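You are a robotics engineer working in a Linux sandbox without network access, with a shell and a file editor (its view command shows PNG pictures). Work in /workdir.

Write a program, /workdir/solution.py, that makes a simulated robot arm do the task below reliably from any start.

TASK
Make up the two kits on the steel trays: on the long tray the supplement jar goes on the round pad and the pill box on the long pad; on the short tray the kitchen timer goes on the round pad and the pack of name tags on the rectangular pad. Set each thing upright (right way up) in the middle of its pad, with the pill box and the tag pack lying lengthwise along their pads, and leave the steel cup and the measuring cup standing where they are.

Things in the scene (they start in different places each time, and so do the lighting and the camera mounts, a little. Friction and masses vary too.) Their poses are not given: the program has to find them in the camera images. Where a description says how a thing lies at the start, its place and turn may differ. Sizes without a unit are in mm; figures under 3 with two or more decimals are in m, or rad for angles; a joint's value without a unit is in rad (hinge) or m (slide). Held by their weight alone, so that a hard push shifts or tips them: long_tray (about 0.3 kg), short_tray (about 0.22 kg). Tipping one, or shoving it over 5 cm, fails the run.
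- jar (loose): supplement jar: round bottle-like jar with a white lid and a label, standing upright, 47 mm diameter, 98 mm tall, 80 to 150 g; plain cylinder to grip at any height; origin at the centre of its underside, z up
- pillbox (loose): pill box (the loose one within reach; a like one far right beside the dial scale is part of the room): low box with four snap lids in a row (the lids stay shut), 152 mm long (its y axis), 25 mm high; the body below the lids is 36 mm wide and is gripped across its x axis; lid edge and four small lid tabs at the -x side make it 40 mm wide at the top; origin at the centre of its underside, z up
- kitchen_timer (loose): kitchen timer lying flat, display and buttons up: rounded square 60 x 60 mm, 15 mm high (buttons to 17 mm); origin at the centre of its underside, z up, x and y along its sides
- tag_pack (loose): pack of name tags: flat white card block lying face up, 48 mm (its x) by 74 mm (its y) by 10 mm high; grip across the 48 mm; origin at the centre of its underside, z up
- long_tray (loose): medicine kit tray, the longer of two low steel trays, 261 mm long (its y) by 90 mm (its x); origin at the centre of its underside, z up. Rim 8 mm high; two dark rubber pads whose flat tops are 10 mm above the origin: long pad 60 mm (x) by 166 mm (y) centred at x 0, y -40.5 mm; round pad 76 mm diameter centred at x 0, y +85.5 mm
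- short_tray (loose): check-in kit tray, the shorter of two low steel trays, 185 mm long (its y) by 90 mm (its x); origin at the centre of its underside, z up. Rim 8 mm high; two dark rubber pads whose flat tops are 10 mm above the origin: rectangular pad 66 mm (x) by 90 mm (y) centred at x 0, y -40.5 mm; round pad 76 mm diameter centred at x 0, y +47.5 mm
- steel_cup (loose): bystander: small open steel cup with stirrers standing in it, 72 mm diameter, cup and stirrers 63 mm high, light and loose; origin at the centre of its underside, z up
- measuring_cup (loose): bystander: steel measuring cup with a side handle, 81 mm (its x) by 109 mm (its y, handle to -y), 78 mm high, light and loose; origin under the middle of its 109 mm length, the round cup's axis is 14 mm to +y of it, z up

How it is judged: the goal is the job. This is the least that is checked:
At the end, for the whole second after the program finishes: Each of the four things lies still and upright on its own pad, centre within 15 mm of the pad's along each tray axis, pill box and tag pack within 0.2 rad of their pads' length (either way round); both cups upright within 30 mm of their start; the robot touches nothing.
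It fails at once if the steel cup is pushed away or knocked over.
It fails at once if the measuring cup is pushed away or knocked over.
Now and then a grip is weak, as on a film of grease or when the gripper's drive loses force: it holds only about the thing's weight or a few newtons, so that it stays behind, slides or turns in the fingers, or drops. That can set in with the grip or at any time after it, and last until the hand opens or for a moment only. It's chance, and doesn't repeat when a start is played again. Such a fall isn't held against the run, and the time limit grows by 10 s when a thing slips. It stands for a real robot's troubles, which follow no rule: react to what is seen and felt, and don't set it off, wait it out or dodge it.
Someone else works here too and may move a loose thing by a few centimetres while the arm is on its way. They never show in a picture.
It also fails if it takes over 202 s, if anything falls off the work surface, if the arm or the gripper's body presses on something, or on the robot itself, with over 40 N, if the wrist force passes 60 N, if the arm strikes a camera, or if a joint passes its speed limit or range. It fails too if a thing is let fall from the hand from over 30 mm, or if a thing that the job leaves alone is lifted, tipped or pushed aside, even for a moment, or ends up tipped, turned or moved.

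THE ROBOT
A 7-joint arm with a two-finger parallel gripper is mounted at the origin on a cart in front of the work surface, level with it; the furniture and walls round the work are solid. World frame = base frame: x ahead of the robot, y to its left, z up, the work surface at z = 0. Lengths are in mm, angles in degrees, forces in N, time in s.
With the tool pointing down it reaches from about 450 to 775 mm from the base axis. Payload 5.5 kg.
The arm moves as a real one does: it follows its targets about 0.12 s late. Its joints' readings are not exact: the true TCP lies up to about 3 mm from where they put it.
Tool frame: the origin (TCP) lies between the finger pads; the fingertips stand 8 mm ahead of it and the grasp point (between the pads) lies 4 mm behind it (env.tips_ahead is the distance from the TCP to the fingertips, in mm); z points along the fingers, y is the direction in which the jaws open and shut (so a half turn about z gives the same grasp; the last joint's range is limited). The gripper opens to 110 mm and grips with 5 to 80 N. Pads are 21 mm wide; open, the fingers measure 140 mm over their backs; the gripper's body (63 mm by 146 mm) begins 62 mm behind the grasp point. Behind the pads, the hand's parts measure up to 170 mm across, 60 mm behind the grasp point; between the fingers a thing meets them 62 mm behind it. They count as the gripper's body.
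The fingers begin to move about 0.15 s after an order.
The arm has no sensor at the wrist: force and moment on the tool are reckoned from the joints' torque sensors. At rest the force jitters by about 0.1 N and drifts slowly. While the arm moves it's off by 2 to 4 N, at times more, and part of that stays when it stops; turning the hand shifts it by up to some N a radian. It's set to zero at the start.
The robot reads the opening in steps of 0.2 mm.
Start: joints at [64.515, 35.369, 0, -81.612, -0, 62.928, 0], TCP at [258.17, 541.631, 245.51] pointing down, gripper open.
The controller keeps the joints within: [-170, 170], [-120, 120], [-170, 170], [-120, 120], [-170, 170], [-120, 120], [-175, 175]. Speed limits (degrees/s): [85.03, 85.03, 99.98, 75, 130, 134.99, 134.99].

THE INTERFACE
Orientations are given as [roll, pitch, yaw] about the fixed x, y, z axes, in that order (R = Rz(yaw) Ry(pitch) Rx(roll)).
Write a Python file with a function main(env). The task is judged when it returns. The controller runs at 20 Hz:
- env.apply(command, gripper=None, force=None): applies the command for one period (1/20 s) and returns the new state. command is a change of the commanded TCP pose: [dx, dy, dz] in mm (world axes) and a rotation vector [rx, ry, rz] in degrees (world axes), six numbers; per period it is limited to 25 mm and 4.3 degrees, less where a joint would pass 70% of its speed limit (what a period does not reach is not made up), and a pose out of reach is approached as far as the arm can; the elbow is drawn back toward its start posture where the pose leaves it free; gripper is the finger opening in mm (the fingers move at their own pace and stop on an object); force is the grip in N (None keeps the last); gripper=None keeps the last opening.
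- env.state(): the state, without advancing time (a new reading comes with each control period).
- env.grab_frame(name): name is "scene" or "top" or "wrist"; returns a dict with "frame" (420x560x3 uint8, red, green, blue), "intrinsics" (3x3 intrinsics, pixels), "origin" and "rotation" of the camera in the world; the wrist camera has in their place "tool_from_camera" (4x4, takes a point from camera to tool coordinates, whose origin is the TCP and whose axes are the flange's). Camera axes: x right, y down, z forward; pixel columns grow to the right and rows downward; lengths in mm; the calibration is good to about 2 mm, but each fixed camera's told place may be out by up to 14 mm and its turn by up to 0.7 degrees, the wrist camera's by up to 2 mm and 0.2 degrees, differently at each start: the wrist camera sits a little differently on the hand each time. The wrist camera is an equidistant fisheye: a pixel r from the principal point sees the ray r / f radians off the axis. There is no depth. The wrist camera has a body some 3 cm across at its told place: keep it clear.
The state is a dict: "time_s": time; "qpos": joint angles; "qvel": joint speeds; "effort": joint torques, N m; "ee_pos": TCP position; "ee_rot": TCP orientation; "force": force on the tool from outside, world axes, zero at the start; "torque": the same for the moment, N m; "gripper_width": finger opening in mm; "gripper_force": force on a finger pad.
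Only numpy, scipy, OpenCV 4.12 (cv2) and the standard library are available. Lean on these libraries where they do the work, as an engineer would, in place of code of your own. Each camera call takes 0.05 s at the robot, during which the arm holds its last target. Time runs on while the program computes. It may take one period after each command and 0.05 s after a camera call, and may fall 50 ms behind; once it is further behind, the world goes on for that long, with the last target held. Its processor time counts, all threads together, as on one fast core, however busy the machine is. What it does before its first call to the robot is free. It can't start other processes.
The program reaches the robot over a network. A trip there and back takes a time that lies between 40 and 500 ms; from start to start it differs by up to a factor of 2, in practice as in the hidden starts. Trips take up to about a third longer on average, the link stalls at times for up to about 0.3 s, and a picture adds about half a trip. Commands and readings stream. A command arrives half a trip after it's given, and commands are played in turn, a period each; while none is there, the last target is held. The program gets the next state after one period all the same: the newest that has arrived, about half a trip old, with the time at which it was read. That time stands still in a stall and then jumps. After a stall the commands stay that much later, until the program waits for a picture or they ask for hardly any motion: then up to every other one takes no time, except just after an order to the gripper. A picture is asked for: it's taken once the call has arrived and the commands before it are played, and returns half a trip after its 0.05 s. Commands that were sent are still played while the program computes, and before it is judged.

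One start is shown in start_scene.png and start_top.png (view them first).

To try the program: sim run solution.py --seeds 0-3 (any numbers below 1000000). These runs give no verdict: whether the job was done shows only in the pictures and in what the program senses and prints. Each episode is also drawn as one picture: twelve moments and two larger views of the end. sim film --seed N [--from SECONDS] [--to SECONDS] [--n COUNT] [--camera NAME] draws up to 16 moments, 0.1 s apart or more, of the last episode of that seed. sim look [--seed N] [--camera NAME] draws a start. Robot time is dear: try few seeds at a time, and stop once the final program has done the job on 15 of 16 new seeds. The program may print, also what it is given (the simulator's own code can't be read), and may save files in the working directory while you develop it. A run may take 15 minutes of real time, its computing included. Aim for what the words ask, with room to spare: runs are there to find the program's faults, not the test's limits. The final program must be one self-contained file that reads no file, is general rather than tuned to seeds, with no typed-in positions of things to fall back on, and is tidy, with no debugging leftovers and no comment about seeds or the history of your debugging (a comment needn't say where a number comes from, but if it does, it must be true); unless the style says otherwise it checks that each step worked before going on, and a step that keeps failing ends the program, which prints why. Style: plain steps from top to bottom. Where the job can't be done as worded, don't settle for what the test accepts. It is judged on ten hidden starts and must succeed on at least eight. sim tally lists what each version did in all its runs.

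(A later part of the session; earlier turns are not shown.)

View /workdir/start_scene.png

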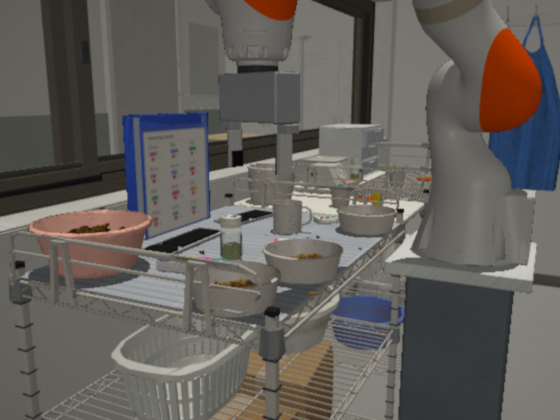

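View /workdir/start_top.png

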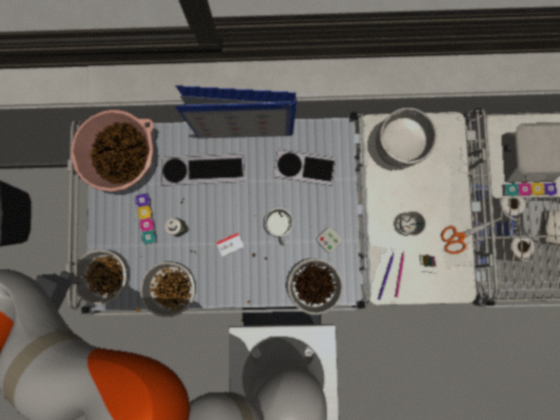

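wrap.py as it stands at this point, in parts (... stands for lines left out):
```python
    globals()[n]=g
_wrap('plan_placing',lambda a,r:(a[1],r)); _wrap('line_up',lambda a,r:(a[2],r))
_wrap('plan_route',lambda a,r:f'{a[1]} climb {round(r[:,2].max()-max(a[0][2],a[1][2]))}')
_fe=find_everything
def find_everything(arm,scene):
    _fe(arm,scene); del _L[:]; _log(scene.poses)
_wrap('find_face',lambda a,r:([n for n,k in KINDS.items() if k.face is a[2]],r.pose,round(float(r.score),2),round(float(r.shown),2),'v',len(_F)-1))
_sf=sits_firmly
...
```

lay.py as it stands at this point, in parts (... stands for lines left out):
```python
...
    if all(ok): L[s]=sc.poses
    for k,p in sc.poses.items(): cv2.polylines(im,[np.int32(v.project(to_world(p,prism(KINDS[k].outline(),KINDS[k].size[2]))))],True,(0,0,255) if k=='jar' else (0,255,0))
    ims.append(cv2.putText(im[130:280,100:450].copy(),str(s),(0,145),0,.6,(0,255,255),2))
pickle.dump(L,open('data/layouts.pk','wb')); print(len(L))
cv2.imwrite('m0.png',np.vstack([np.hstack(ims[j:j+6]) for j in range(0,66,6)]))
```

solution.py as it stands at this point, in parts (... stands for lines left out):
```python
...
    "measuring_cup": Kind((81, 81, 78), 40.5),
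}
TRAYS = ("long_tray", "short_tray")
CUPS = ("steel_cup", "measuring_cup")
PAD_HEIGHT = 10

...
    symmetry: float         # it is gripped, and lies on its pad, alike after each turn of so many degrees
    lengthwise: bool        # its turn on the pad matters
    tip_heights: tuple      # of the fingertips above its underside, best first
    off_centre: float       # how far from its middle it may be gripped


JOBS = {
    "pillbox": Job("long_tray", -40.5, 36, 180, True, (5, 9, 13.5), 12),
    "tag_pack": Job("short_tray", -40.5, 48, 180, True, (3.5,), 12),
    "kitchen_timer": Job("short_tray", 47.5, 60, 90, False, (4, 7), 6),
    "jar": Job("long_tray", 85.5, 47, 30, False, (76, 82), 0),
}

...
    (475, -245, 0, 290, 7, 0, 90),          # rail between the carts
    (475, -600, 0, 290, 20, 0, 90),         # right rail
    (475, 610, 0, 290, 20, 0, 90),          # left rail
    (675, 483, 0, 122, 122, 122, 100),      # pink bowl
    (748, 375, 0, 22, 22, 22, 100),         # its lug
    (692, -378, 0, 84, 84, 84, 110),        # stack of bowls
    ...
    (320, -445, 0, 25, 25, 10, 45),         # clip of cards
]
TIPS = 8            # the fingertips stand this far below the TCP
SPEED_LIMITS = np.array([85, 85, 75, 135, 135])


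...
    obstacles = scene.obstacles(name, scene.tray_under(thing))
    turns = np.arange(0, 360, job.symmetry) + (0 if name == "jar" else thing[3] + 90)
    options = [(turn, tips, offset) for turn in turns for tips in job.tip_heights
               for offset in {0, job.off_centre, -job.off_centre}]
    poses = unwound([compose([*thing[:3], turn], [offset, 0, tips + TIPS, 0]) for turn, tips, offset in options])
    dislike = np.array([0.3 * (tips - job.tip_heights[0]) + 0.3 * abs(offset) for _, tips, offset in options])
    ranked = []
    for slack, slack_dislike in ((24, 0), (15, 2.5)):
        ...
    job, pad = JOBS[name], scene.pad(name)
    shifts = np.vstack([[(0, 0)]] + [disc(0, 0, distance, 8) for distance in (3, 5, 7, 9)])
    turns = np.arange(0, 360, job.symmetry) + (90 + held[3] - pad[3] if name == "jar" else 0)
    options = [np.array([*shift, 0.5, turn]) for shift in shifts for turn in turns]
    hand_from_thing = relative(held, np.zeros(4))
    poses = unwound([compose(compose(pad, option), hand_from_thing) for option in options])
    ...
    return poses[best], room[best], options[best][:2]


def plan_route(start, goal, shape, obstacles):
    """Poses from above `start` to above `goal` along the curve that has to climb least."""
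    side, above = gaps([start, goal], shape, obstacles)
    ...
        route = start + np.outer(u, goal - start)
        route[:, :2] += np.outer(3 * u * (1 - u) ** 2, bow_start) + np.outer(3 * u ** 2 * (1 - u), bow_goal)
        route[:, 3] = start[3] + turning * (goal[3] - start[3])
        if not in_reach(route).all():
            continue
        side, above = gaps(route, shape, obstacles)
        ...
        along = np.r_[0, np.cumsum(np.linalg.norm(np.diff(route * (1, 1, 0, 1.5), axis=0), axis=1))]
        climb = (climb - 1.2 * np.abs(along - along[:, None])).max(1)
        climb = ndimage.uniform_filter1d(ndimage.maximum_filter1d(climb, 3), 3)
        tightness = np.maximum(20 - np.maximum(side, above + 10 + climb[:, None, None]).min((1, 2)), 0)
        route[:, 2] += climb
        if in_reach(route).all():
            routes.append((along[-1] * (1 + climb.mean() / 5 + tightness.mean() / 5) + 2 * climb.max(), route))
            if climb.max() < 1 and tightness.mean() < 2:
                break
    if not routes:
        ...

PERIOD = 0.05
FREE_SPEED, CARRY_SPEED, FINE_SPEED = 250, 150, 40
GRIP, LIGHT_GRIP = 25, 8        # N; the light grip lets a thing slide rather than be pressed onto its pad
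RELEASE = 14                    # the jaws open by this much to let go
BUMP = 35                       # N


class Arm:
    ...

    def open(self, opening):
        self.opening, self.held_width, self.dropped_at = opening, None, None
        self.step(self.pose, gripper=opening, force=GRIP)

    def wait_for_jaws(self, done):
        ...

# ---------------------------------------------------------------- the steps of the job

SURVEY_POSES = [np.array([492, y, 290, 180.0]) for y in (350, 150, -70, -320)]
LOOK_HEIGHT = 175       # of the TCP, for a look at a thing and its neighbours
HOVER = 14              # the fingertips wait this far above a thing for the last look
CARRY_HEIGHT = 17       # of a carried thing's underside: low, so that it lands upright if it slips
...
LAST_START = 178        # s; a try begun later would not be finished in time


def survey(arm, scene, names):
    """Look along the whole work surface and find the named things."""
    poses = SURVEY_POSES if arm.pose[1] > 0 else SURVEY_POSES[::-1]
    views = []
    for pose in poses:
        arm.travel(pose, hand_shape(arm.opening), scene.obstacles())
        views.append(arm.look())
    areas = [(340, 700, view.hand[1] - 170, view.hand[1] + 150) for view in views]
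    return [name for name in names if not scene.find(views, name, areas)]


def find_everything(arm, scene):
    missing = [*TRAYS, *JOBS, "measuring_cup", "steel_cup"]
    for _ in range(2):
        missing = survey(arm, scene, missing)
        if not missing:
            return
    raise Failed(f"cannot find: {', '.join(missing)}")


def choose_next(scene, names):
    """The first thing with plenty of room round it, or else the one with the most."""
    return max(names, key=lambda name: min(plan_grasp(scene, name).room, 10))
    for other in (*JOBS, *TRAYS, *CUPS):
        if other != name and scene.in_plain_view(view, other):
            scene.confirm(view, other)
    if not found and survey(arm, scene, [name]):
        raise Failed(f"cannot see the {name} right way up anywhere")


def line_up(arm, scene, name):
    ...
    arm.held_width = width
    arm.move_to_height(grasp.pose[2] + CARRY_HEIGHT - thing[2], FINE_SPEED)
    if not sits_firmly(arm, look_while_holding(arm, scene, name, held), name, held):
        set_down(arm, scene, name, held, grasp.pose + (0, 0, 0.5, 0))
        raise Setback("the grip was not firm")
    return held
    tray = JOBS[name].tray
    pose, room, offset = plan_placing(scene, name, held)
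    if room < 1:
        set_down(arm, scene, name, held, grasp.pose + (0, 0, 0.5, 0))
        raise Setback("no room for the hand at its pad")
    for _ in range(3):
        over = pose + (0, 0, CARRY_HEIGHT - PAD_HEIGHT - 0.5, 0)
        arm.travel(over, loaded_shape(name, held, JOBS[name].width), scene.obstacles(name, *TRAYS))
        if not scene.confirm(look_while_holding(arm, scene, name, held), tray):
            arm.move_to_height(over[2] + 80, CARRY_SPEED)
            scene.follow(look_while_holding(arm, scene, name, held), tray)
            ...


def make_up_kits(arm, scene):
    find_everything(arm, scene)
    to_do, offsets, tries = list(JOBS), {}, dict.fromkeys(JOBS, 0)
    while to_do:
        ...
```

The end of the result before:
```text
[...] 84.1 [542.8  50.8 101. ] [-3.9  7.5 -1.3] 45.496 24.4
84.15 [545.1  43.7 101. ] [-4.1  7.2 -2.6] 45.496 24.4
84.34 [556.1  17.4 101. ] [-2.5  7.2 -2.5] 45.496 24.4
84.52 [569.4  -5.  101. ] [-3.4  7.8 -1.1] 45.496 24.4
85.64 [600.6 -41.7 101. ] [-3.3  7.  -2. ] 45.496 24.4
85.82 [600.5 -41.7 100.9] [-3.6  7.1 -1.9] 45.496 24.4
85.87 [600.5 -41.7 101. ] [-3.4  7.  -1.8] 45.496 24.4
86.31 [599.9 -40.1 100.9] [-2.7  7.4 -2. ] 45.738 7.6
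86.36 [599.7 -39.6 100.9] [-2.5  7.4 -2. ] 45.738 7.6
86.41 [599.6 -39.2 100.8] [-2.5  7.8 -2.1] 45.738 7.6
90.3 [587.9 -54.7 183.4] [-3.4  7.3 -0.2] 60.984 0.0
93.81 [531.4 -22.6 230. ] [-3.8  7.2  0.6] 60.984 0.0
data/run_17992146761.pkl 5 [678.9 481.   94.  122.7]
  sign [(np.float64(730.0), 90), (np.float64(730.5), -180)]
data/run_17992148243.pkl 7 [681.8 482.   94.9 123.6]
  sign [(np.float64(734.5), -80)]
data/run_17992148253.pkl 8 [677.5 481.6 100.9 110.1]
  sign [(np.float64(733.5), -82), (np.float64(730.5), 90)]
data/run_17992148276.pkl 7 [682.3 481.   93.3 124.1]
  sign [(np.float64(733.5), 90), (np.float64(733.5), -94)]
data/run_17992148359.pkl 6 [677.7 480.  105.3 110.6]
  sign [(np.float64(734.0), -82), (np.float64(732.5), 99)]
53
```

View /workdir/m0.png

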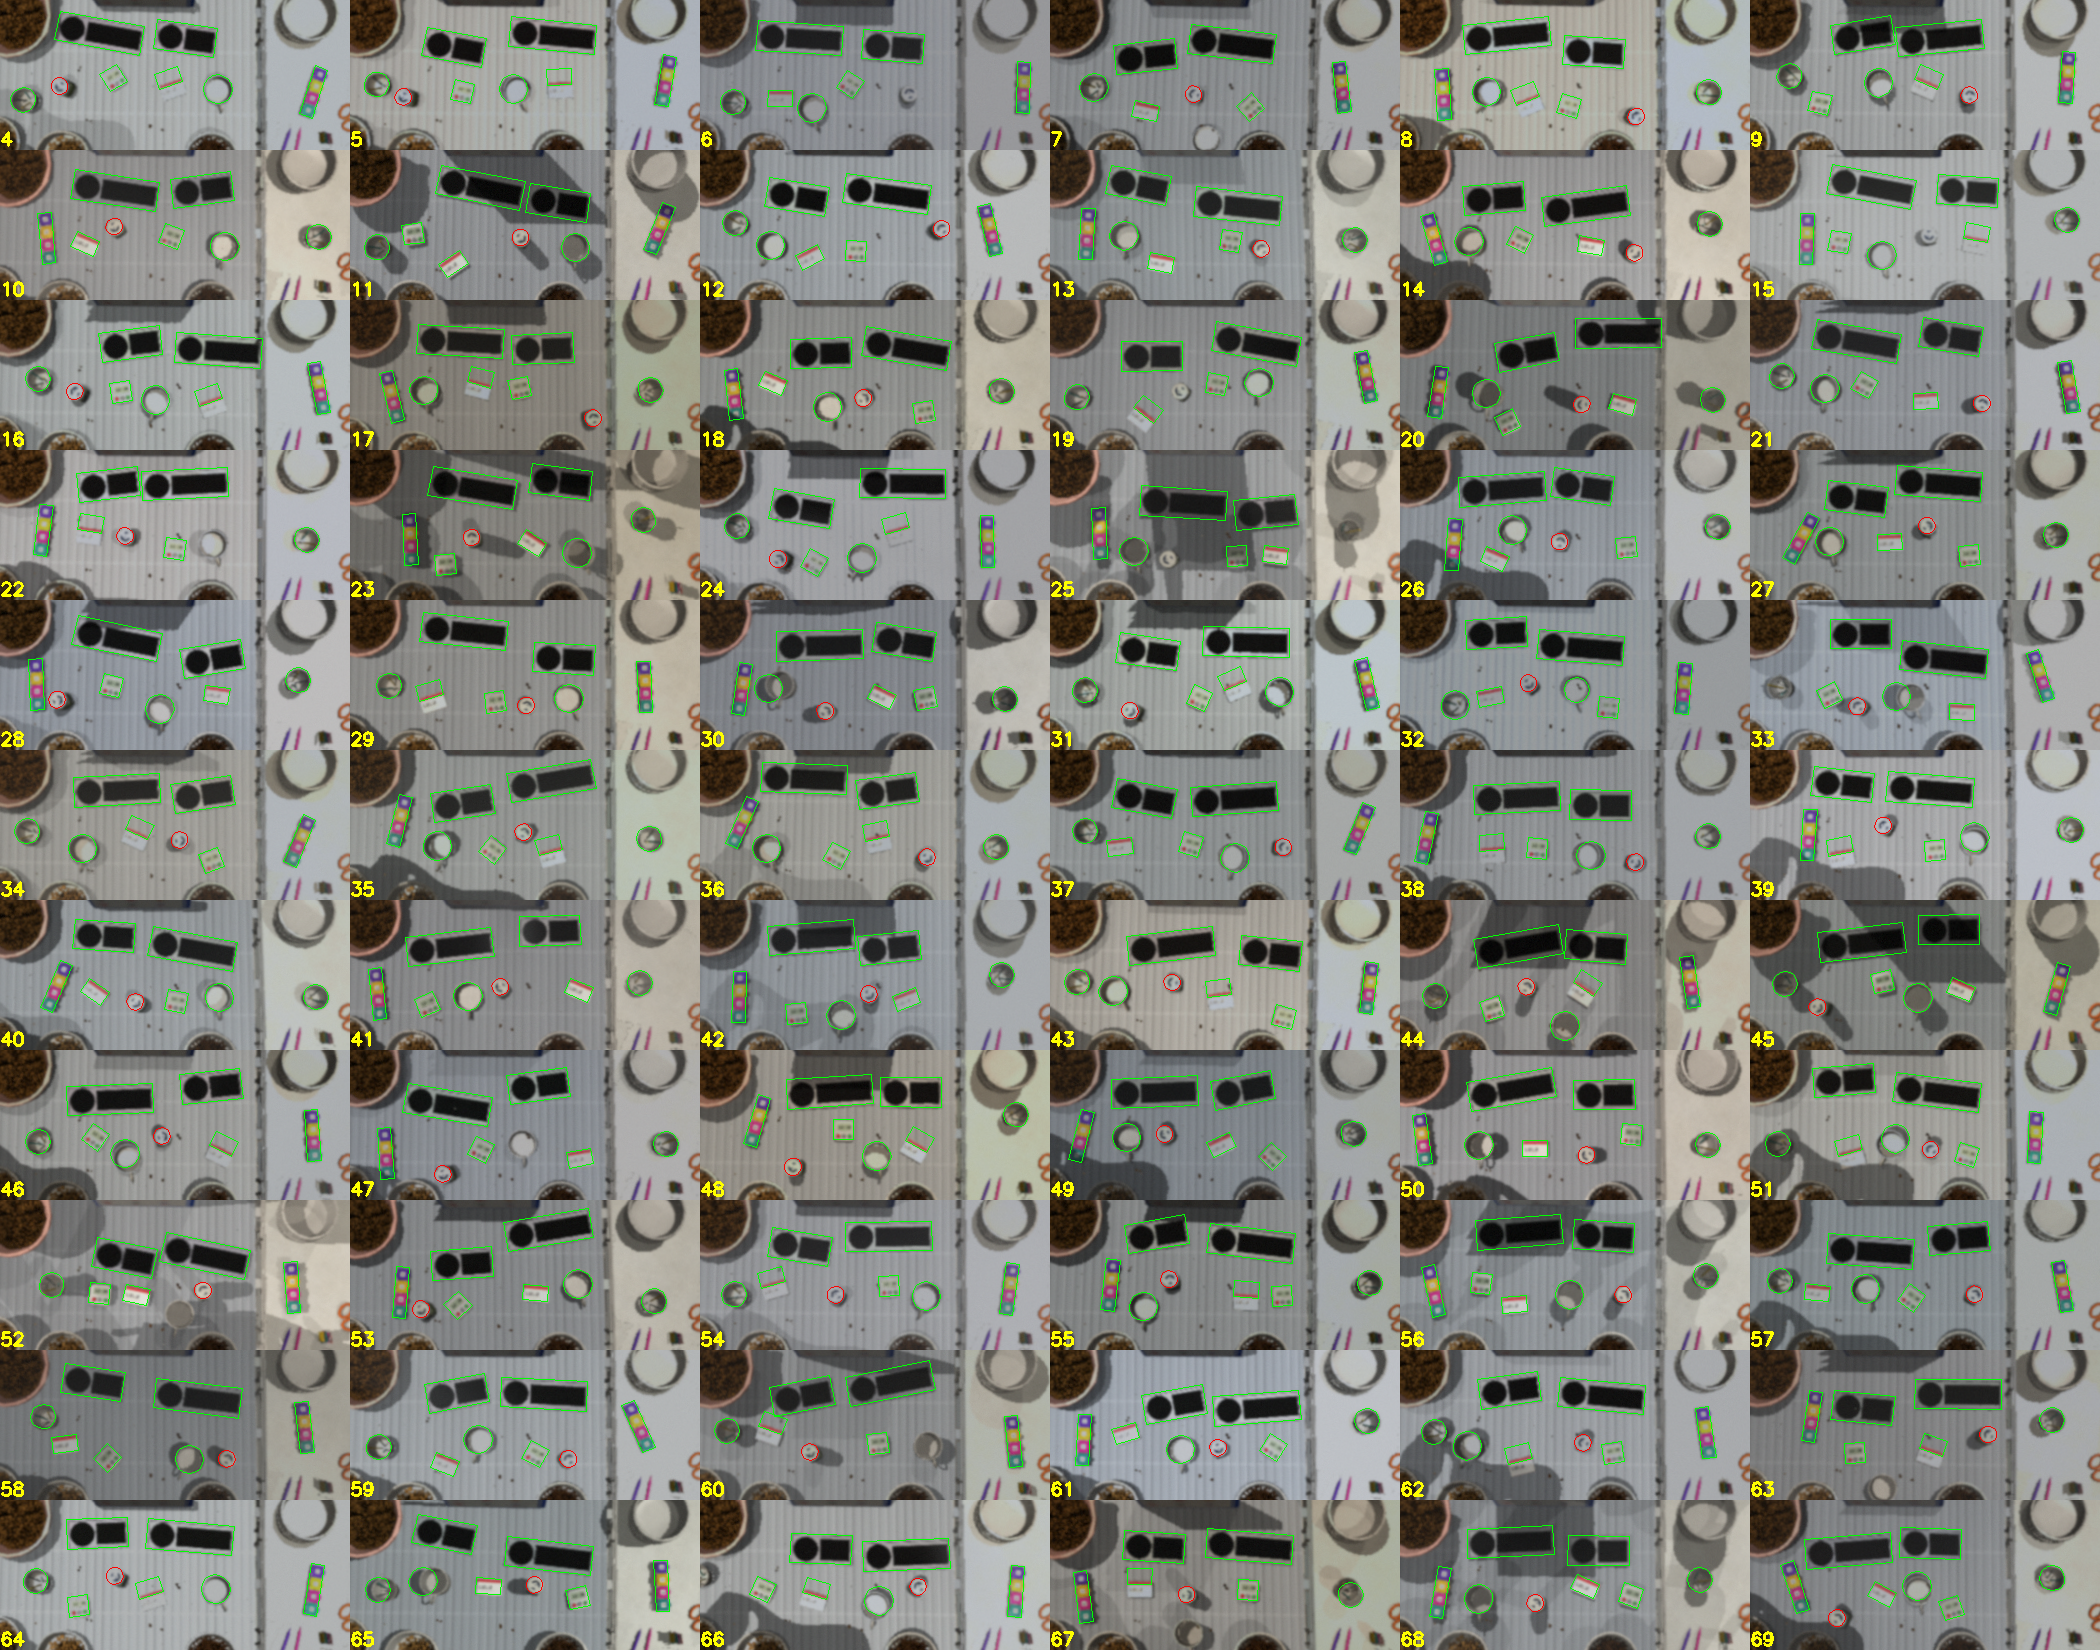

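```bash
cd /workdir; python3 - <<'E'
s=open('solution.py').read()
def R(a,b):
    global s
    assert s.count(a)==1,(s.count(a),a); s=s.replace(a,b)
R("(675, 483, 0, 122, 122, 122, 100),      #","(680, 481, 0, 124, 124, 124, 98),       #")
R("off_centre: float       # how far from its middle it may be gripped","off_centre: tuple       # how far from its middle it may be gripped")
R("(5, 9, 13.5), 12)","(5, 9, 13.5), (0, 12, 25, 38))"); R("(3.5,), 12)","(3.5,), (0, 10, 20))"); R("(4, 7), 6)","(4, 7), (0, 9))"); R("(76, 82), 0)","(76, 82), (0,))")
R("for offset in {0, job.off_centre, -job.off_centre}]","for offset in np.union1d(job.off_centre, np.negative(job.off_centre))]")
R("0.3 * abs(offset)","0.25 * abs(offset)")
i=s.index("def plan_route"); j=s.index("        if not in_reach(route).all():")
s=s[:i]+'''def plan_way_out(pose, shape, obstacles):
    """The nearest pose on the same level with open sky above the load, which may lie under a bowl's rim."""
    shifts = np.vstack([[(0, 0)]] + [disc(0, 0, distance, 16) for distance in range(8, 60, 8)])
    poses = pose + np.pad(shifts, ((0, 0), (0, 2)))
    room = np.where(in_reach(poses), clearance(poses, shape, obstacles), -100)
    return poses[np.argmin(np.linalg.norm(shifts, axis=1) + 10 * np.maximum(4 - room, 0))]


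def candidate_routes(start, goal):
    """The straight way, then ways along lanes at fixed x; each with the turn made evenly, early or late."""
    onward = np.copysign(min(80, abs(goal[1] - start[1]) / 2), goal[1] - start[1])
    detours = [[(x, start[1] + first), (x, goal[1] - last)]
               for x in range(440, 650, 25) for first in (0, onward, 60, -60) for last in (0, onward)]
    for detour in [[], *detours]:
        corners = np.array([start[:2], *detour, goal[:2]])
        along = np.r_[0, np.cumsum(np.linalg.norm(np.diff(corners, axis=0), axis=1) + 1e-6)]
        u = np.linspace(0, 1, int((along[-1] + abs(goal[3] - start[3])) / 14) + 8)
        line = np.stack([np.interp(u * along[-1], along, column) for column in corners.T], -1)
        line = ndimage.uniform_filter1d(np.pad(line, ((2, 2), (0, 0)), "reflect", reflect_type="odd"), 5, 0)[2:-2]
        for turn in (u, 1 - (1 - u) ** 3, u ** 3)[:3 if abs(goal[3] - start[3]) > 20 else 1]:
            yield np.c_[line, start[2] + u * (goal[2] - start[2]), start[3] + turn * (goal[3] - start[3])]


def plan_route(start, goal, shape, obstacles):
    """Poses from above `start` to above `goal`, along a short and roomy way that has to climb little."""
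    side, above = gaps([start, goal], shape, obstacles)
    margins = np.clip(np.where(above < 1, side, np.inf).min((0, 1)) - 1, 1, 15)
    routes = []
    for route in candidate_routes(start, goal):
'''+s[j:]
R('''        tightness = np.maximum(20 - np.maximum(side, above + 10 + climb[:, None, None]).min((1, 2)), 0)
''','''        tightness = np.maximum(25 - np.maximum(side, above + 15 + climb[:, None, None]).min((1, 2)), 0)
''')
R("tightness.mean() / 5) + 2 * climb.max(), route))\n            if climb.max() < 1 and tightness.mean() < 2:","tightness.mean() / 8) + 4 * climb.max(), route))\n            if len(routes) == 1 and climb.max() < 1 and tightness.mean() < 5:")
R('''    for _ in range(3):
        over = pose + (0, 0, CARRY_HEIGHT - PAD_HEIGHT - 0.5, 0)
        arm.travel(over, loaded_shape(name, held, JOBS[name].width), scene.obstacles(name, *TRAYS))
''','''    shape, obstacles = loaded_shape(name, held, JOBS[name].width), scene.obstacles(name, *TRAYS)
    arm.move(plan_way_out(arm.pose, shape, obstacles), FINE_SPEED)
    for _ in range(3):
        over = pose + (0, 0, CARRY_HEIGHT - PAD_HEIGHT - LET_GO_HEIGHT, 0)
        arm.travel(over, shape, obstacles)
''')
s=s.replace("grasp.pose + (0, 0, 0.5, 0)","grasp.pose + (0, 0, LET_GO_HEIGHT, 0)")
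R("[*shift, 0.5, turn]","[*shift, LET_GO_HEIGHT, turn]")
R("RELEASE = 14                    # the jaws open by this much to let go\n","")
R("SPEED_LIMITS = ","RELEASE = 14        # the jaws open by this much to let go\nLET_GO_HEIGHT = 1   # of a thing's underside when they do\nSPEED_LIMITS = ")
R("GRIP, LIGHT_GRIP = 25, 8 ","GRIP, LIGHT_GRIP = 25, 6 ")
R("self.step(self.pose, gripper=opening, force=GRIP)","self.step(self.pose, gripper=opening)")
R("SURVEY_POSES = [np.array([492, y, 290, 180.0]) for y in (350, 150, -70, -320)]\n",
"""SURVEY_ROWS = (         # where the hand stops to look; the second row is for what the first one missed
    [np.array([492, y, 290, 180.0]) for y in (350, 150, -70, -320)],
    [np.array([420, y, 290, 180.0]) for y in (440, 240, 30, -180, -400)])
""")
i=s.index("def survey"); j=s.index("def choose_next")
s=s[:i]+'''def survey(arm, scene, names):
    """Look along the whole work surface until the named things are found."""
    arm.open(110)
    for row in SURVEY_ROWS:
        views = []
        for pose in row if arm.pose[1] > 0 else row[::-1]:
            arm.travel(pose, hand_shape(110), scene.obstacles())
            views.append(arm.look())
        areas = [(290, 700, view.hand[1] - 170, view.hand[1] + 160) for view in views]
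        names = [name for name in names if not scene.find(views, name, areas)]
        if not names:
            return
    raise Failed(f"cannot see, right way up: {', '.join(names)}")


'''+s[j:]
R('''    if not found and survey(arm, scene, [name]):
        raise Failed(f"cannot see the {name} right way up anywhere")
''','''    if not found:
        survey(arm, scene, [name])
''')
R("    find_everything(arm, scene)\n",'    survey(arm, scene, [*TRAYS, *JOBS, *CUPS])\n')
R('CUPS = ("steel_cup", "measuring_cup")','CUPS = ("measuring_cup", "steel_cup")')
open('solution.py','w').write(s)
w=open('wrap.py').read()
w=w.replace("_fe=find_everything\ndef find_everything(arm,scene):\n    _fe(arm,scene); del _L[:]; _log(scene.poses)","_fe=survey\ndef survey(arm,scene,n):\n    _fe(arm,scene,n)\n    if len(n)>1: del _L[:]\n    _log(scene.poses)")
open('wrap.py','w').write(w)
E
cat > mc.py <<'E'
from solution import *
import solution,pickle,time,sys
from multiprocessing import Pool
np.set_printoptions(precision=0,suppress=True)
L=pickle.load(open('data/layouts.pk','rb'))
if len(sys.argv)>1:
    J=dict(JOBS); order=[[n for n in J if n[0]==c][0] for c in sys.argv[1]]
else: order=list(JOBS)
def one(s):
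    sc=Scene(); sc.poses={k:v.copy() for k,v in L[s].items()}; todo=list(order); o=f'{s:3d}'; st=[]
    while todo:
        n=choose_next(sc,todo); todo.remove(n); t=time.process_time()
        g=plan_grasp(sc,n); held=relative(g.pose,sc.poses[n]); p,room,off=plan_placing(sc,n,held)
        sh,ob=loaded_shape(n,held,JOBS[n].width),sc.obstacles(n,*TRAYS)
        a=g.pose+(0,0,17,0); w=plan_way_out(a,sh,ob)
        try: r=plan_route(w,p+(0,0,6,0),sh,ob)
        except Failed: o+=' NOROUTE '+n; continue
        c=r[:,2]-a[2]; d=np.r_[0,np.linalg.norm(np.diff(r[:,:2],axis=0),axis=1)]
        o+=f" |{n[0]} g{g.room:3.0f}{'!' if g.room<4 else ' '}o{held[0]:3.0f} p{room:3.0f}{'!' if room<3 else ' '}s{np.hypot(*off):.0f} w{np.linalg.norm(w-a):2.0f} c{c.max():3.0f} m{clearance(r,sh,ob).min():2.0f}"
        st.append((list(JOBS).index(n),d[c>25].sum(),d[c>5].sum(),d.sum(),time.process_time()-t))
        sc.poses[n]=compose(p,held)
    return o,st
res=Pool(4).map(one,list(L))
if len(sys.argv)<2: print('\n'.join(r[0] for r in res))
A=np.array([x for r in res for x in r[1]]); np.set_printoptions(precision=2)
print(order,[A[A[:,0]==k,1:].mean(0) for k in range(4)],A[:,4].max())
E
export OMP_NUM_THREADS=1; python3 mc.py; for o in jptk pjtk tkjp jtkp; do python3 mc.py $o; done
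```

```text
  4 |p g 49 o  0 p 18 s0 w 0 c 83 m10 |t g 30 o  0 p 31 s0 w 0 c  0 m22 |k g 32 o  0 p 19 s0 w 0 c  0 m19 |j g 54 o  0 p 18 s0 w 0 c  0 m18
  5 |p g 25 o  0 p 41 s0 w 0 c 83 m10 |t g 28 o  0 p 51 s0 w 0 c  0 m14 |k g 25 o  0 p 21 s0 w 0 c 14 m11 |j g 41 o  0 p 12 s0 w 0 c 14 m10
  8 |p g 25 o  0 p 15 s0 w 0 c 14 m10 |t g 24 o  0 p 71 s0 w 0 c  0 m20 |k g 51 o  0 p 21 s0 w 0 c  0 m21 |j g 27 o  0 p 27 s0 w 0 c 29 m10
  9 |p g 17 o  0 p 25 s0 w 0 c 83 m10 |t g 21 o  0 p  9 s0 w 0 c  0 m 9 |k g 17 o  0 p 21 s0 w 0 c  0 m21 |j g 48 o  0 p 27 s0 w 0 c  0 m27
 10 |p g 25 o  0 p 19 s0 w 0 c 91 m10 |t g 18 o  0 p 39 s0 w 0 c 29 m10 |k g 29 o  0 p 21 s0 w 0 c  0 m21 |j g 43 o  0 p 25 s0 w 0 c  0 m23
 11 |p g 24 o  0 p 30 s0 w 0 c103 m10 |t g 53 o  0 p 17 s0 w 0 c 29 m10 |k g 29 o  0 p 21 s0 w 0 c 29 m10 |j g 51 o  0 p 13 s0 w 0 c  0 m13
 12 |t g 15 o-10 p 60 s0 w 0 c  0 m15 |k g 60 o  0 p 21 s0 w 0 c 14 m10 |j g 44 o  0 p 34 s0 w 0 c  0 m32 |p g  9 o  0 p 25 s0 w 0 c 83 m10
 13 |t g 30 o  0 p 26 s0 w 0 c  0 m14 |j g 37 o  0 p 69 s0 w 0 c  0 m28 |k g 48 o  0 p 15 s0 w 0 c 26 m10 |p g  8 o  0 p 25 s0 w 0 c 71 m 6
 14 |t g 24 o  0 p 50 s0 w 0 c  0 m20 |k g 32 o  0 p 17 s0 w 0 c 14 m10 |j g 38 o  0 p 73 s0 w 0 c  0 m49 |p g  8 o  0 p 26 s0 w 0 c 71 m10
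 16 |p g 37 o  0 p  3 s9 w 0 c 83 m10 |t g 24 o  0 p 39 s0 w 0 c  0 m14 |k g 28 o  0 p 21 s0 w 0 c  0 m20 |j g 57 o  0 p 18 s0 w 0 c 14 m15
 17 |k g 14 o  0 p 40 s0 w 0 c  0 m43 |j g 18 o  0 p 36 s0 w 0 c  3 m10 |t g  8 o  0 p 21 s0 w 0 c  0 m20 |p g  8 o  0 p 27 s0 w 0 c 71 m10
 18 |p g 25 o  0 p 30 s0 w 0 c 71 m10 |t g 22 o  0 p 44 s0 w 0 c  0 m23 |k g 17 o  0 p 21 s0 w 0 c 29 m10 |j g 50 o  0 p 27 s0 w 0 c  0 m27
 20 |p g 39 o  0 p  0!s0 w 0 c 83 m 6 |t g 14 o  0 p 60 s0 w 0 c  0 m24 |k g 11 o  0 p 20 s0 w 8 c 71 m10 |j g 45 o  0 p 13 s0 w 0 c  0 m13
 21 |p g 33 o  0 p 43 s0 w 0 c 83 m10 |t g 34 o  0 p 46 s0 w 0 c  0 m34 |k g 15 o  9 p 13 s0 w 0 c  0 m13 |j g 33 o  0 p 27 s0 w 0 c 29 m10
 23 |p g 49 o  0 p 33 s0 w 0 c  0 m26 |t g 51 o  0 p 35 s0 w 0 c  0 m31 |k g 17 o  0 p  7 s9 w 0 c 29 m 7 |j g 66 o  0 p 17 s0 w 0 c  0 m17
 24 |t g 26 o  0 p 69 s0 w 0 c  0 m14 |k g 29 o  0 p 21 s0 w 0 c 15 m10 |j g 18 o  0 p 12 s0 w 0 c 14 m12 |p g  6 o  0 p 25 s0 w 0 c 83 m10
 26 |p g 44 o  0 p 19 s0 w 0 c  0 m16 |k g 23 o  0 p 14 s0 w 0 c  0 m14 |j g 70 o  0 p 27 s0 w 0 c 29 m10 |t g -2!o 10 p 21 s0 w 0 c 71 m10
 27 |t g 25 o  0 p 36 s0 w 0 c  0 m46 |k g 14 o  0 p 21 s0 w 0 c 15 m10 |j g 66 o  0 p  7 s0 w 0 c  0 m 7 |p g  8 o  0 p 14 s0 w 0 c 58 m10
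 28 |p g 11 o 12 p 33 s0 w 0 c 91 m 5 |t g 12 o  0 p 45 s0 w 0 c  0 m31 |k g 41 o  0 p 21 s0 w 0 c  0 m15 |j g 33 o  0 p 19 s0 w 0 c  0 m19
 29 |p g 27 o  0 p 11 s0 w 0 c 83 m10 |t g 26 o  0 p 10 s0 w 0 c  0 m14 |k g 24 o  0 p 18 s0 w 0 c  0 m18 |j g 53 o  0 p  9 s0 w 0 c  0 m 9
 30 |t g 50 o  0 p 65 s0 w 0 c  0 m29 |k g 19 o  0 p 21 s0 w 0 c  0 m17 |j g 86 o  0 p 55 s0 w 0 c  0 m41 |p g  6 o  0 p 26 s0 w 0 c 71 m10
 31 |p g 24 o  0 p 42 s0 w 0 c 83 m10 |t g 16 o  0 p 74 s0 w 0 c  0 m16 |k g 66 o  0 p 21 s0 w 0 c 15 m10 |j g 17 o  0 p 27 s0 w 0 c  0 m16
 32 |t g 18 o  0 p 11 s0 w 0 c  0 m11 |j g 66 o  0 p 51 s0 w 0 c  0 m51 |k g  7 o  0 p 21 s0 w 0 c 88 m10 |p g  0!o  0 p 25 s0 w 0 c 83 m10
 34 |p g 36 o  0 p 33 s0 w 0 c 83 m10 |t g 21 o  0 p 51 s0 w 0 c 16 m10 |k g 17 o  0 p 21 s0 w 0 c 14 m10 |j g 54 o  0 p 27 s0 w 0 c  0 m23
 35 |p g 14 o 25 p  9 s0 w 8 c  0 m 7 |t g 21 o-10 p 65 s0 w 0 c 29 m10 |k g 24 o  0 p  9 s0 w 0 c 14 m10 |j g 66 o  0 p 20 s0 w 0 c  0 m20
 36 |t g 19 o  0 p 33 s0 w 0 c  0 m33 |k g 81 o  0 p 21 s0 w 0 c  0 m21 |j g 19 o  0 p 22 s0 w 0 c  0 m22 |p g  8 o 38 p  6 s5 w 8 c  6 m 5
 37 |p g 25 o  0 p 58 s0 w 0 c 91 m10 |t g 15 o  0 p 60 s0 w 0 c  0 m19 |k g 27 o  0 p 21 s0 w 0 c 14 m11 |j g 51 o  0 p 27 s0 w 0 c  0 m19
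 38 |p g 43 o  0 p 44 s0 w 0 c  3 m 9 |t g 36 o  0 p 51 s0 w 0 c 10 m10 |k g 44 o  0 p 21 s0 w 0 c  0 m15 |j g 33 o  0 p 27 s0 w 0 c 21 m10
 39 |p g 14 o 12 p 33 s0 w 0 c 14 m10 |t g 35 o  0 p 21 s0 w 0 c  0 m21 |k g 22 o  0 p 21 s0 w 0 c 29 m10 |j g 66 o  0 p 27 s0 w 0 c  0 m27
 40 |p g 23 o  0 p 27 s0 w 0 c  0 m19 |t g 52 o  0 p 25 s0 w 0 c  0 m25 |k g 38 o  0 p 21 s0 w 0 c 14 m10 |j g 94 o  0 p 27 s0 w 0 c  0 m27
 41 |p g 23 o  0 p 47 s0 w 0 c 10 m10 |t g 22 o  0 p 23 s0 w 0 c  0 m22 |k g 17 o  0 p  5 s0 w 0 c 29 m 5 |j g 42 o  0 p 27 s0 w 0 c 29 m12
 42 |p g 33 o  0 p 23 s0 w 0 c  0 m23 |t g 14 o  0 p 55 s0 w 0 c  0 m30 |k g 17 o  0 p 21 s0 w 0 c 12 m10 |j g 27 o  0 p 27 s0 w 0 c  0 m23
 43 |p g 45 o  0 p 24 s0 w 0 c 83 m10 |t g 24 o  0 p 25 s0 w 0 c  0 m25 |j g 48 o  0 p 27 s0 w 0 c  0 m22 |k g  7 o  9 p 21 s0 w 0 c  7 m10
 44 |p g 10 o  0 p 24 s0 w 0 c 83 m10 |t g 17 o  0 p 58 s0 w 0 c  0 m30 |k g 16 o  0 p 19 s0 w 0 c 29 m10 |j g 61 o  0 p 27 s0 w 0 c  0 m27
 45 |p g 42 o  0 p 35 s0 w 0 c 83 m10 |t g 35 o  0 p 21 s0 w 0 c  0 m21 |k g 21 o  0 p  7 s5 w 0 c  0 m 7 |j g 23 o  0 p 27 s0 w 0 c  0 m27
 46 |p g 27 o  0 p 53 s0 w 0 c 83 m10 |t g 33 o  0 p 54 s0 w 0 c  0 m33 |k g 17 o  0 p 21 s0 w 0 c 29 m10 |j g 53 o  0 p 27 s0 w 0 c  0 m15
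 48 |p g 20 o 25 p 35 s0 w 0 c  0 m18 |t g 26 o  0 p 57 s0 w 0 c  0 m26 |k g 16 o  0 p 21 s0 w 0 c  0 m15 |j g 28 o  0 p 27 s0 w 0 c  0 m27
 49 |p g 30 o  0 p 39 s0 w 0 c 14 m 9 |t g 42 o  0 p 30 s0 w 0 c  0 m30 |k g 22 o  0 p 21 s0 w 0 c  0 m21 |j g 63 o  0 p 27 s0 w 0 c 29 m10
 50 |p g 33 o  0 p 23 s0 w 0 c 91 m10 |t g 44 o  0 p 46 s0 w 0 c  0 m37 |k g 20 o  0 p 21 s0 w 0 c 10 m10 |j g 37 o  0 p 27 s0 w 0 c  0 m15
 51 |t g 53 o  0 p  6 s5 w 0 c  0 m 6 |k g 14 o  0 p 21 s0 w 0 c 14 m10 |j g 49 o  0 p 32 s0 w 0 c  0 m21 |p g  0!o  0 p 25 s0 w 0 c 83 m10
 53 |p g 15 o-25 p 28 s0 w 0 c  0 m15 |t g 42 o  0 p 59 s0 w 0 c  0 m40 |k g 20 o  0 p 21 s0 w 0 c  0 m20 |j g 22 o  0 p 17 s0 w 0 c  0 m17
 54 |p g 39 o  0 p 22 s0 w 0 c 83 m10 |t g 11 o  0 p 57 s0 w 0 c  0 m33 |k g 30 o  0 p 21 s0 w 0 c 14 m10 |j g 66 o  0 p 24 s0 w 0 c  0 m24
 55 |t g 44 o  0 p  7 s0 w 0 c  0 m 7 |k g 32 o  0 p 21 s0 w 0 c 15 m10 |j g 28 o  0 p 33 s0 w 0 c  0 m33 |p g  6 o  0 p 25 s0 w 0 c 71 m10
 56 |p g 25 o  0 p  5 s0 w 0 c 10 m 5 |t g 56 o  0 p 46 s0 w 0 c  0 m14 |k g 44 o  0 p 16 s0 w 0 c 25 m13 |j g 51 o  0 p 19 s0 w 0 c  0 m15
 57 |p g 29 o  0 p 10 s0 w 0 c 83 m10 |t g 26 o  0 p 52 s0 w 0 c 29 m10 |k g 28 o  0 p 21 s0 w 0 c  0 m21 |j g 52 o  0 p 27 s0 w 0 c 29 m10
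 58 |p g 17 o  0 p 56 s0 w 0 c 83 m10 |k g 38 o  0 p 15 s0 w 0 c  0 m15 |j g 27 o  0 p 27 s0 w 0 c  0 m22 |t g  5 o-20 p 18 s0 w 0 c  0 m 5
 59 |t g 10 o  0 p 33 s0 w 0 c  0 m14 |k g 24 o  0 p 21 s0 w 0 c 14 m10 |j g 14 o  0 p 42 s0 w 0 c  0 m31 |p g  7 o-12 p 25 s0 w 0 c 83 m10
 61 |p g 39 o  0 p 28 s0 w 0 c 91 m10 |t g 58 o  0 p 28 s0 w 0 c  0 m14 |k g 20 o  0 p 21 s0 w 0 c 29 m10 |j g 60 o  0 p 27 s0 w 0 c  0 m27
 62 |p g 16 o  0 p 44 s0 w 0 c 83 m10 |t g 44 o  0 p 27 s0 w 0 c  0 m27 |k g 17 o  0 p 21 s0 w 0 c 29 m10 |j g 66 o  0 p 27 s0 w 0 c  0 m20
 64 |p g 46 o  0 p 25 s0 w 0 c 83 m10 |t g 24 o  0 p 12 s0 w 0 c  0 m12 |k g 17 o  0 p 20 s0 w 0 c  0 m20 |j g 66 o  0 p 18 s0 w 0 c  0 m18
 65 |p g 27 o  0 p 28 s0 w 0 c 83 m10 |t g 35 o  0 p 23 s0 w 0 c  0 m23 |k g 14 o  0 p 18 s0 w 0 c 29 m10 |j g 40 o  0 p 27 s0 w 0 c  0 m24
 68 |p g 14 o  0 p 38 s0 w 0 c 14 m10 |t g 13 o  0 p 61 s0 w 0 c  0 m46 |k g 22 o  0 p 21 s0 w 0 c  0 m19 |j g 91 o  0 p 27 s0 w 0 c  0 m23
 69 |p g 25 o  0 p 37 s0 w 0 c  0 m23 |t g 12 o  0 p 36 s0 w 0 c 29 m10 |j g 35 o  0 p 27 s0 w 0 c  0 m20 |k g  7 o  0 p 21 s0 w 0 c 14 m10
['pillbox', 'tag_pack', 'kitchen_timer', 'jar'] [array([145.82, 208.05, 427.21,   0.26]), array([ 20.85,  33.02, 251.83,   0.06]), array([ 36.27, 125.38, 302.89,   0.11]), array([ 11.8 ,  23.75, 284.79,   0.08])] 0.375620815
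['jar', 'pillbox', 'tag_pack', 'kitchen_timer'] [array([175.  , 248.2 , 459.78,   0.29]), array([ 19.68,  37.74, 248.01,   0.06]), array([ 33.31,  74.95, 300.59,   0.11]), array([  0.  ,   0.  , 279.87,   0.07])] 0.411915215
['pillbox', 'jar', 'tag_pack', 'kitchen_timer'] [array([145.82, 208.05, 427.21,   0.26]), array([ 19.68,  37.74, 248.01,   0.05]), array([ 33.31,  74.95, 300.59,   0.11]), array([  8.95,  19.18, 292.78,   0.08])] 0.374644552
['tag_pack', 'kitchen_timer', 'jar', 'pillbox'] [array([176.06, 233.94, 472.67,   0.28]), array([  3.46,   5.2 , 254.07,   0.06]), array([  7.5 ,  81.82, 304.64,   0.1 ]), array([  0.  ,   5.98, 270.54,   0.05])] 0.37944453899999997
['jar', 'tag_pack', 'kitchen_timer', 'pillbox'] [array([176.06, 233.94, 472.67,   0.28]), array([ 17.17,  29.67, 246.65,   0.05]), array([ 25.3 ,  69.03, 295.2 ,   0.09]), array([  0.  ,   0.  , 279.87,   0.07])] 0.3735739
```

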